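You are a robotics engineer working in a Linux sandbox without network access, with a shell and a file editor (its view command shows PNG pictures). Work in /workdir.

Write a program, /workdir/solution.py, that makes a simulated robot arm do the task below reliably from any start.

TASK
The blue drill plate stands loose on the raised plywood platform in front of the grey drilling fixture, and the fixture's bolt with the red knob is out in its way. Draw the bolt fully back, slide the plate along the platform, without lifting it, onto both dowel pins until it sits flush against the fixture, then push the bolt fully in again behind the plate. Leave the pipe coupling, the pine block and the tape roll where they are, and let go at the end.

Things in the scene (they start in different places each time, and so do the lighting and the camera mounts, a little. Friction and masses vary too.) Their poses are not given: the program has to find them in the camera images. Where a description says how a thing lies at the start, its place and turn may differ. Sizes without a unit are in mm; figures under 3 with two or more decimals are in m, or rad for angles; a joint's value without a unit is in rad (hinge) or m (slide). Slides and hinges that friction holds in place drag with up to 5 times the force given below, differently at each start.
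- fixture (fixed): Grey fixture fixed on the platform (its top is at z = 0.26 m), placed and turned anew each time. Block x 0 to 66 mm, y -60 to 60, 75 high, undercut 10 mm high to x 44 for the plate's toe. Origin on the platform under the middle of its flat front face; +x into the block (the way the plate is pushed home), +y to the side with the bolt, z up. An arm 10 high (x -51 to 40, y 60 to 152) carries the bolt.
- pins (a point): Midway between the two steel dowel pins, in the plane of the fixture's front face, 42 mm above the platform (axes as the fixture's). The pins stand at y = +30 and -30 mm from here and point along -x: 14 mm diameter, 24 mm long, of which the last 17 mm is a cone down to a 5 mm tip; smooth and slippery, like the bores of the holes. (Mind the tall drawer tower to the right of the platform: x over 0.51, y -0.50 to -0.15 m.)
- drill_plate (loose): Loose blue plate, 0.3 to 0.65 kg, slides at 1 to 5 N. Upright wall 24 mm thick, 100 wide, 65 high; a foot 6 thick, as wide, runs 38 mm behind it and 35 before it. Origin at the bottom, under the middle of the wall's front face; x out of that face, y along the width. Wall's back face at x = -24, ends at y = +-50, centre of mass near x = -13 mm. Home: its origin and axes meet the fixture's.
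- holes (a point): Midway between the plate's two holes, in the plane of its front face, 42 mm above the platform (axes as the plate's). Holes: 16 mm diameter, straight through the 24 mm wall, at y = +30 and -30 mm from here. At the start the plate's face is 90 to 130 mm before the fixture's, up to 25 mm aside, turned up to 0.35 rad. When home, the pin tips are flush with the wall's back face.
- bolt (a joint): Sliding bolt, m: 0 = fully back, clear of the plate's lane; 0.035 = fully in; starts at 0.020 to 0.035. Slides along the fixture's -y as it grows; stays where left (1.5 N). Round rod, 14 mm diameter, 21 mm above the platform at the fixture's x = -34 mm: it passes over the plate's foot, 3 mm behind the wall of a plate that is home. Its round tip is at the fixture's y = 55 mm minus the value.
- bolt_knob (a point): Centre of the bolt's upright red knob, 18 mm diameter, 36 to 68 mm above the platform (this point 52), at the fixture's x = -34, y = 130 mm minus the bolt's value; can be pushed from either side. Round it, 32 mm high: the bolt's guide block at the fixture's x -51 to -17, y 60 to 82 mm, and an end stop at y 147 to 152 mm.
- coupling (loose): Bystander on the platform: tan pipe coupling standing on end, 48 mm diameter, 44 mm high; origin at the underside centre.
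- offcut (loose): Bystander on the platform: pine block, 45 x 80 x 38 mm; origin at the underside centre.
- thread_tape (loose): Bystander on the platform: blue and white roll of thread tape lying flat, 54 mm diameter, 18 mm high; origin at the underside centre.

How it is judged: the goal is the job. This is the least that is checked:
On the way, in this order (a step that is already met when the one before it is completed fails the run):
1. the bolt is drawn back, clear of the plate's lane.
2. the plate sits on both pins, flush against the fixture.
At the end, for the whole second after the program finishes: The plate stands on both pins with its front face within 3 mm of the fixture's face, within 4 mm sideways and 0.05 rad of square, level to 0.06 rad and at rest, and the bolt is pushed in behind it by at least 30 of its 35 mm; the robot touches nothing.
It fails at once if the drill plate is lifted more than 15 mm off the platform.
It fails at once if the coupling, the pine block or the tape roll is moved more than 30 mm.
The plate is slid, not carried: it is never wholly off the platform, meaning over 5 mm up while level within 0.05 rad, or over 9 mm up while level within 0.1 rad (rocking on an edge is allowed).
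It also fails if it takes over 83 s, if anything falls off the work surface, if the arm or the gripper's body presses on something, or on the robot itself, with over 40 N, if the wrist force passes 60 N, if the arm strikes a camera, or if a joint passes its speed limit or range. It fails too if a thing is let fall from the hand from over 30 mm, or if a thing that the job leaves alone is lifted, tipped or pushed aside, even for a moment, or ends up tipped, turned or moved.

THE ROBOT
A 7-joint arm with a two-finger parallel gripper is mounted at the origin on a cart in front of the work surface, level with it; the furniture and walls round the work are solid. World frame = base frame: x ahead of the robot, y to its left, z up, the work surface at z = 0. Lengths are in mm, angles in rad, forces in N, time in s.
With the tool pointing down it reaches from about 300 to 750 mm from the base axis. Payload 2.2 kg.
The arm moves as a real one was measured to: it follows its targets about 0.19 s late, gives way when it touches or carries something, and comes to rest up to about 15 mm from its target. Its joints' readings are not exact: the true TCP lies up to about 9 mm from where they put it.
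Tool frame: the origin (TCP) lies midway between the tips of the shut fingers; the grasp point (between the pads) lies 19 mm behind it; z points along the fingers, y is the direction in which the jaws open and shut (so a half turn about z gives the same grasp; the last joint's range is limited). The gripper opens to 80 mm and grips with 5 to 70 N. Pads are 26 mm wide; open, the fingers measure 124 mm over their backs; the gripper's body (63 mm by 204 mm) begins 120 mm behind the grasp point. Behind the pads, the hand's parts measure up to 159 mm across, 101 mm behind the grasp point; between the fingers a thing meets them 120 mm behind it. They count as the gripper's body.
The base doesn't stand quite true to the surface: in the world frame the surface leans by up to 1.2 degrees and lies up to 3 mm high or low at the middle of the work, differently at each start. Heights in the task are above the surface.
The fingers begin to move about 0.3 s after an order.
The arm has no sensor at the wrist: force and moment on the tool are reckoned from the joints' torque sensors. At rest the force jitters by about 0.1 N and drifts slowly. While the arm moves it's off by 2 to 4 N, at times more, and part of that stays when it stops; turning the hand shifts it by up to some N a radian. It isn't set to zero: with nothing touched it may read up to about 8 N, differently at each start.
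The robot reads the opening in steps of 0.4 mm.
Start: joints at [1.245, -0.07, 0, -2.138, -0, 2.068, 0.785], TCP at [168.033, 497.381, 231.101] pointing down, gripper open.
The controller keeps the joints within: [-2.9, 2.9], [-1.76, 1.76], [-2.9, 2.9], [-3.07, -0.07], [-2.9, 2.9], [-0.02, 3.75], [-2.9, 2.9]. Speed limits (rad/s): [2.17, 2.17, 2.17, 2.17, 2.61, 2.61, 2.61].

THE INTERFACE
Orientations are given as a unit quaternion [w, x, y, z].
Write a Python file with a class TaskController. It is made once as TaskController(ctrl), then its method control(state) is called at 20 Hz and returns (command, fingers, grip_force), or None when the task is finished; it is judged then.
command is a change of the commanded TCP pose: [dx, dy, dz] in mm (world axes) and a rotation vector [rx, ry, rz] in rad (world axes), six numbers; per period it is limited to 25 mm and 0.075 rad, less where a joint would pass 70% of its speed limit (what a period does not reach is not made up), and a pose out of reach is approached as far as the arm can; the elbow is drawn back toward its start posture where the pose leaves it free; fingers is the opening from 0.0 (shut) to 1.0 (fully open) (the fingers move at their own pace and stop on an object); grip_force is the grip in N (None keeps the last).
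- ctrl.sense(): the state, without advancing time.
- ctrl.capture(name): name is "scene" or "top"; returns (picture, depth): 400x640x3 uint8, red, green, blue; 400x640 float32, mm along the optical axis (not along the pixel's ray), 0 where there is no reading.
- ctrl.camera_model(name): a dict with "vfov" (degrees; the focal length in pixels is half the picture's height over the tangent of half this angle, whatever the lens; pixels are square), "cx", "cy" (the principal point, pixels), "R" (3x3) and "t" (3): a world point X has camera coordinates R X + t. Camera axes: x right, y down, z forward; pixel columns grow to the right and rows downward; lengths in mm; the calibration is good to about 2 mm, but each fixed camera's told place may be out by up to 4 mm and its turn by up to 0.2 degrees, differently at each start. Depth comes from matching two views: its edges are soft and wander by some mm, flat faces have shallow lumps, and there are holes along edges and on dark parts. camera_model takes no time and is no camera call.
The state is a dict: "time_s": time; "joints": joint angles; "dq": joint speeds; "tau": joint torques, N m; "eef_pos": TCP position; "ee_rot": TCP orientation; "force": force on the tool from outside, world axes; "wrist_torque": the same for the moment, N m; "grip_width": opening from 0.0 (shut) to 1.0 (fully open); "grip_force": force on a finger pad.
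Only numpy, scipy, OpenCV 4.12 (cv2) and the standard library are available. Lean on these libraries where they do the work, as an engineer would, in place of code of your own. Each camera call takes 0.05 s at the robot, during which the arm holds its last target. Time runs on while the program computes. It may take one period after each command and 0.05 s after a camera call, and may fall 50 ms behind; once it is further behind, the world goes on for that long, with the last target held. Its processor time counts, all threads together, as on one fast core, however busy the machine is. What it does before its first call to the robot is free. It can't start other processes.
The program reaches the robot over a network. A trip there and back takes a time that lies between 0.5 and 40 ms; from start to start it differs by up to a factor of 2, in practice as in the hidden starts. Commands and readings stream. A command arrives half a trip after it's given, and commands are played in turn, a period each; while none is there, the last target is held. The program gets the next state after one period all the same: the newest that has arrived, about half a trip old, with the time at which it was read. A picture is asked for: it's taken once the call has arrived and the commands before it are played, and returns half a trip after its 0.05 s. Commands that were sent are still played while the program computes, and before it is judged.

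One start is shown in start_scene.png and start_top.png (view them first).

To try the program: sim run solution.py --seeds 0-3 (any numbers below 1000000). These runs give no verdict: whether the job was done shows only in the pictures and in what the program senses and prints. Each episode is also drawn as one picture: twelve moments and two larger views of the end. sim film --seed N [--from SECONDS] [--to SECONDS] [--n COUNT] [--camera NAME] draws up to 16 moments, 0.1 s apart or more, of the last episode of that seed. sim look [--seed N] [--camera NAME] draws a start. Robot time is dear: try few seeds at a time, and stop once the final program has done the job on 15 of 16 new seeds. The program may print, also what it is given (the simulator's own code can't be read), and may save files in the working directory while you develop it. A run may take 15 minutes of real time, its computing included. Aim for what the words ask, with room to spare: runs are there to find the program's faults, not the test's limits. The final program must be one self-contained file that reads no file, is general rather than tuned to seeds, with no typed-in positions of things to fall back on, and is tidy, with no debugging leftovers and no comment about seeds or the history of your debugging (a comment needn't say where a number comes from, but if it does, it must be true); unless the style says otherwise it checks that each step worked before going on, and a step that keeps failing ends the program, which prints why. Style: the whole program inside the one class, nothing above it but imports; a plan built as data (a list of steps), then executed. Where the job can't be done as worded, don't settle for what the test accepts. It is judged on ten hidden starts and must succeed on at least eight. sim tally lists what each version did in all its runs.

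View /workdir/start_scene.png

View /workdir/start_top.png

```bash
cd /workdir; ls -la; sim --help; sim run --help; sim film --help; sim look --help; nproc; python3 -V
```

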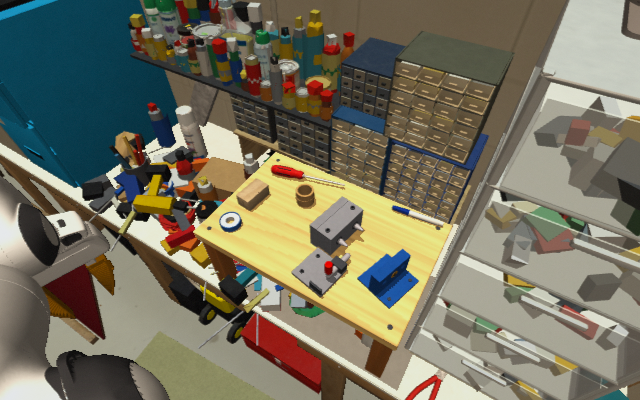

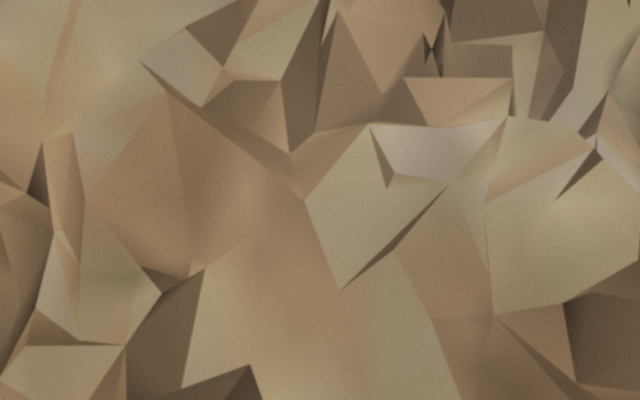

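```text
total 784
drwxr-xr-x  3 agent agent   4096 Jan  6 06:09 .
drwxr-xr-x 23 root  root    4096 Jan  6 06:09 ..
drwxr-xr-x  2 agent agent   4096 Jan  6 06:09 pics
-rw-r--r--  1 agent agent 429300 Jan  1  1970 start_scene.png
-rw-r--r--  1 agent agent 358079 Jan  1  1970 start_top.png
usage: sim [-h] {run,look,film,tally} ...

positional arguments:
  {run,look,film,tally}

options:
  -h, --help            show this help message and exit
usage: sim run [-h] [--seeds SEEDS] [--film] program

positional arguments:
  program

options:
  -h, --help     show this help message and exit
  --seeds SEEDS
  --film
usage: sim film [-h] [--seed SEED] [--from START] [--to STOP] [--n N]
                [--camera CAMERA]

options:
  -h, --help       show this help message and exit
  --seed SEED
  --from START
  --to STOP
  --n N
  --camera CAMERA
usage: sim look [-h] [--seed SEED] [--camera CAMERA]

options:
  -h, --help       show this help message and exit
  --seed SEED
  --camera CAMERA
4
Python 3.13.15
```

```bash
cd /workdir; mkdir -p dev; cat > dev/cap.py <<'E'
import numpy as np, pickle, time, os
class TaskController:
    def __init__(s, ctrl):
        s.c=ctrl
    def control(s, st):
        d={'st':st}
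        for n in ('scene','top'):
            d[n]=[s.c.capture(n) for _ in range(4)]
            d[n+'_m']=s.c.camera_model(n)
            print(n,d[n+'_m'], np.percentile(d[n][0][1],[5,50,95]))
        print(st)
        pickle.dump(d,open('/workdir/dev/cap_%d.pkl'%int(abs(d['scene_m']['t'][0])*1000),'wb'))
        return None
E
sim run dev/cap.py --seeds 0-5; ls dev pics
```

```text
seed 0: ran (2.02 s)
  peaks (forces smoothed over 0.04 s; joint_speed as a share of its limit): {'wrist_N': 0.04, 'joint_speed': 0.0}
  printed:
    scene {'vfov': 58.64311064160991, 'cx': 321.7260813515135, 'cy': 206.4229399660709, 'R': array([[ 0.55198666, -0.83327154, -0.03113296],
           [-0.64504461, -0.4030429 , -0.64921019],
           [ 0.52842046,  0.37843751, -0.75997162]]), 't': array([-181.73503733,  632.29838043,  723.05609091])} [   0.          843.01107788 1713.36258545]
    top {'vfov': 33.579711434721354, 'cx': 319.6881764042061, 'cy': 200.24702742583096, 'R': array([[-0.35231052, -0.93586373, -0.00603071],
           [-0.7324873 ,  0.27974791, -0.62064762],
           [ 0.58252867, -0.21424327, -0.78406643]]), 't': array([ 372.27544588,  587.48604528, 1262.52746657])} [165.17506027 192.14519501 244.23722   ]
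    {'time_s': 0.0, 'joints': array([ 1.24498920e+00, -6.91981063e-02,  2.06564725e-05, -2.13981055e+00,
           -2.10277891e-07,  2.06763424e+00,  7.85020378e-01]), 'dq': array([-0.00139255, -0.00090728, -0.00117921, -0.00012116,  0.00060023,
            0.00274483,  0.00030058]), 'tau': array([  0.76402378, -30.73461964,   0.67220038,  23.84483283,
             0.94522831,   1.95287721,  -0.11082272]), 'eef_pos': array([167.73658958, 496.52031338, 229.75772721]), 'ee_rot': array([ 0.00086892,  0.81242548,  0.58306314, -0.0012093 ]), 'force': array([ 2.38551108,  2.9807539 , -4.89042957]), 'wrist_torque': array([ 0.3752602 , -0.61953078, -0.19573403]), 'grip_force': 0.0, 'grip_width': 0.9984968944099379}
seed 1: ran (1.98 s)
  peaks (forces smoothed over 0.04 s; joint_speed as a share of its limit): {'wrist_N': 0.03, 'joint_speed': 0.0}
  printed:
    scene {'vfov': 58.64311064160991, 'cx': 321.7260813515135, 'cy': 206.4229399660709, 'R': array([[ 0.56184316, -0.82716332, -0.01153691],
           [-0.63576001, -0.42282721, -0.64577579],
           [ 0.52928392,  0.37015942, -0.76343993]]), 't': array([-193.47123243,  664.86502793,  707.30326085])} [   0.          861.27929688 1753.64943848]
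    top {'vfov': 33.579711434721354, 'cx': 319.6881764042061, 'cy': 200.24702742583096, 'R': array([[-0.39485924, -0.91872409, -0.00567654],
           [-0.73488164,  0.31954153, -0.59819912],
           [ 0.55139384, -0.23203286, -0.80132739]]), 't': array([ 370.87412713,  556.27695986, 1278.616172  ])} [162.29047699 188.62634277 250.10258713]
    {'time_s': 0.0, 'joints': array([ 1.24500214e+00, -6.91393633e-02,  2.59645190e-06, -2.13978771e+00,
            3.68130914e-06,  2.06767598e+00,  7.84994598e-01]), 'dq': array([-0.00129877,  0.00026444,  0.00155562,  0.00163128,  0.00091916,
            0.00106161,  0.00055118]), 'tau': array([  0.40405707, -28.40700134,   0.33048703,  24.66865745,
             0.54696386,   3.22690858,  -0.10273026]), 'eef_pos': array([167.74346306, 496.53558451, 229.74116144]), 'ee_rot': array([ 0.00086531,  0.81241999,  0.5830708 , -0.0012083 ]), 'force': array([ 6.83740777e-04, -3.98541120e+00, -1.29192350e+00]), 'wrist_torque': array([-0.19254914,  0.05398844, -0.1845266 ]), 'grip_force': 0.0, 'grip_width': 0.9984968944099379}
seed 2: ran (1.94 s)
  peaks (forces smoothed over 0.04 s; joint_speed as a share of its limit): {'wrist_N': 0.05, 'joint_speed': 0.0}
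  printed:
    scene {'vfov': 58.64311064160991, 'cx': 321.7260813515135, 'cy': 206.4229399660709, 'R': array([[ 0.56427043, -0.82555489, -0.00761608],
           [-0.62788047, -0.42313267, -0.65324181],
           [ 0.53606436,  0.37338702, -0.75711105]]), 't': array([-203.82364021,  626.72961269,  727.83976182])} [   0.          846.82113647 1708.63566895]
    top {'vfov': 33.579711434721354, 'cx': 319.6881764042061, 'cy': 200.24702742583096, 'R': array([[-0.37504298, -0.92641059, -0.03325931],
           [-0.72614714,  0.31589337, -0.61067316],
           [ 0.57624048, -0.20487753, -0.79118399]]), 't': array([ 374.22983042,  563.12785837, 1287.27433042])} [186.33574524 217.88643646 278.30049438]
    {'time_s': 0.0, 'joints': array([ 1.24501969e+00, -6.91961287e-02,  1.07712153e-05, -2.13982105e+00,
           -1.07301698e-05,  2.06768105e+00,  7.85003428e-01]), 'dq': array([ 1.07278686e-03,  3.05848962e-04,  1.10923817e-03, -1.10355180e-03,
            6.35524029e-04,  5.23879782e-05,  4.02182286e-04]), 'tau': array([ 1.62730155e-02, -3.07044078e+01, -2.93001617e-02,  2.50584246e+01,
            2.36924021e-01,  2.86381313e+00,  3.03588022e-02]), 'eef_pos': array([167.73178869, 496.5324595 , 229.75589667]), 'ee_rot': array([ 0.00086239,  0.81241308,  0.58308046, -0.00119286]), 'force': array([-0.1927006 , -0.5783062 , -4.50122275]), 'wrist_torque': array([ 0.16091101,  0.31573186, -0.04895476]), 'grip_force': 0.0, 'grip_width': 0.9984968944099379}
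seed 3: ran (1.98 s)
  peaks (forces smoothed over 0.04 s; joint_speed as a share of its limit): {'wrist_N': 0.05, 'joint_speed': 0.0}
  printed:
    scene {'vfov': 58.64311064160991, 'cx': 321.7260813515135, 'cy': 206.4229399660709, 'R': array([[ 0.60472313, -0.79603145,  0.02537449],
           [-0.58285354, -0.46404061, -0.66704427],
           [ 0.54276301,  0.38858749, -0.74458584]]), 't': array([-215.74572815,  630.72003133,  712.19659706])} [   0.          837.44952393 1696.10751953]
    top {'vfov': 33.579711434721354, 'cx': 319.6881764042061, 'cy': 200.24702742583096, 'R': array([[-0.36109328, -0.93235911, -0.01783636],
           [-0.72553625,  0.29290608, -0.62273845],
           [ 0.58584025, -0.21192575, -0.78222675]]), 't': array([ 365.44088156,  568.55964508, 1269.45215246])} [180.16560287 208.074646   267.27219543]
    {'time_s': 0.0, 'joints': array([ 1.24499906e+00, -6.91889366e-02, -5.52322959e-05, -2.13981435e+00,
            2.10801020e-05,  2.06766263e+00,  7.85007367e-01]), 'dq': array([ 3.21952605e-04,  2.56886654e-04, -3.39545202e-04, -1.13208690e-03,
            5.90510160e-05, -1.57516638e-03,  6.13100513e-08]), 'tau': array([  1.27895341, -27.50497091,   1.23818588,  21.70473573,
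             0.71763185,   2.03453439,   0.03412644]), 'eef_pos': array([167.76609959, 496.51701244, 229.75363376]), 'ee_rot': array([ 0.00085465,  0.81244386,  0.58303755, -0.00121005]), 'force': array([1.75467236, 0.75243382, 1.64731493]), 'wrist_torque': array([ 0.10519287, -0.14752074, -0.05179965]), 'grip_force': 0.0, 'grip_width': 0.9984968944099379}
seed 4: ran (1.92 s)
  peaks (forces smoothed over 0.04 s; joint_speed as a share of its limit): {'wrist_N': 0.04, 'joint_speed': 0.0}
  printed:
    scene {'vfov': 58.64311064160991, 'cx': 321.7260813515135, 'cy': 206.4229399660709, 'R': array([[ 5.51770068e-01, -8.33996121e-01, -5.11773103e-04],
           [-6.54150084e-01, -4.32403500e-01, -6.20576249e-01],
           [ 5.17336892e-01,  3.42750175e-01, -7.84145942e-01]]), 't': array([-194.57011411,  652.49918686,  744.70835855])} [   0.          862.59072876 1747.87562256]
    top {'vfov': 33.579711434721354, 'cx': 319.6881764042061, 'cy': 200.24702742583096, 'R': array([[-0.38620105, -0.9223735 , -0.00871021],
           [-0.72326748,  0.30866818, -0.61774437],
           [ 0.5724796 , -0.23227371, -0.78633074]]), 't': array([ 377.73677523,  583.29417978, 1261.72845569])} [161.51942444 188.29708099 249.63293762]
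    {'time_s': 0.0, 'joints': array([ 1.24500535e+00, -6.91358091e-02,  7.14936958e-06, -2.13976421e+00,
            6.23583360e-06,  2.06766842e+00,  7.84979008e-01]), 'dq': array([-3.91262178e-04, -1.01986389e-03, -1.04169000e-05,  8.78299581e-04,
            8.78711093e-04,  2.61684987e-04,  2.33074574e-04]), 'tau': array([ -2.40544312, -28.60585807,  -2.46374172,  24.54912674,
            -0.47098722,   3.27119082,  -0.22925026]), 'eef_pos': array([167.7413977 , 496.54392353, 229.7495364 ]), 'ee_rot': array([ 0.00086091,  0.81241355,  0.58307979, -0.00120384]), 'force': array([-5.22830284, -1.12817956, -1.18435179]), 'wrist_torque': array([-0.09882771,  0.80821673, -0.2982427 ]), 'grip_force': 0.0, 'grip_width': 0.9984968944099379}
seed 5: ran (2.02 s)
  peaks (forces smoothed over 0.04 s; joint_speed as a share of its limit): {'wrist_N': 0.03, 'joint_speed': 0.0}
  printed:
    scene {'vfov': 58.64311064160991, 'cx': 321.7260813515135, 'cy': 206.4229399660709, 'R': array([[ 0.5379522 , -0.84263542, -0.02393719],
           [-0.62632529, -0.38052842, -0.68037839],
           [ 0.56420215,  0.38100352, -0.73246997]]), 't': array([-174.31651421,  673.05283168,  679.292556  ])} [   0.          853.8850708  1692.19801636]
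    top {'vfov': 33.579711434721354, 'cx': 319.6881764042061, 'cy': 200.24702742583096, 'R': array([[-0.36716631, -0.92980264, -0.02561131],
           [-0.72364055,  0.30283874, -0.62018791],
           [ 0.58440846, -0.20917873, -0.78403508]]), 't': array([ 366.43616149,  581.89628284, 1286.31982342])} [194.10029144 227.37599182 289.26264496]
    {'time_s': 0.0, 'joints': array([ 1.24500794e+00, -6.92158655e-02,  3.74378560e-06, -2.13984782e+00,
            8.71396172e-06,  2.06764688e+00,  7.84975195e-01]), 'dq': array([-6.23212430e-04, -7.62500270e-04,  7.67211657e-04, -8.96767286e-06,
            7.66993508e-04, -2.05310311e-03, -9.41182223e-04]), 'tau': array([ -0.25770756, -29.48567306,  -0.35765619,  24.77539465,
             1.33804023,   3.68575049,   0.74054416]), 'eef_pos': array([167.73037069, 496.51183335, 229.75085444]), 'ee_rot': array([ 0.00086724,  0.812413  ,  0.58308052, -0.00121473]), 'force': array([ 0.01476293, -3.26315437, -0.87934068]), 'wrist_torque': array([-0.93522084, -0.17920481,  0.65817183]), 'grip_force': 0.0, 'grip_width': 0.9984968944099379}
6 run
dev:
cap.py
cap_174316.pkl
cap_181735.pkl
cap_193471.pkl
cap_194570.pkl
cap_203823.pkl
cap_215745.pkl

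pics:
```

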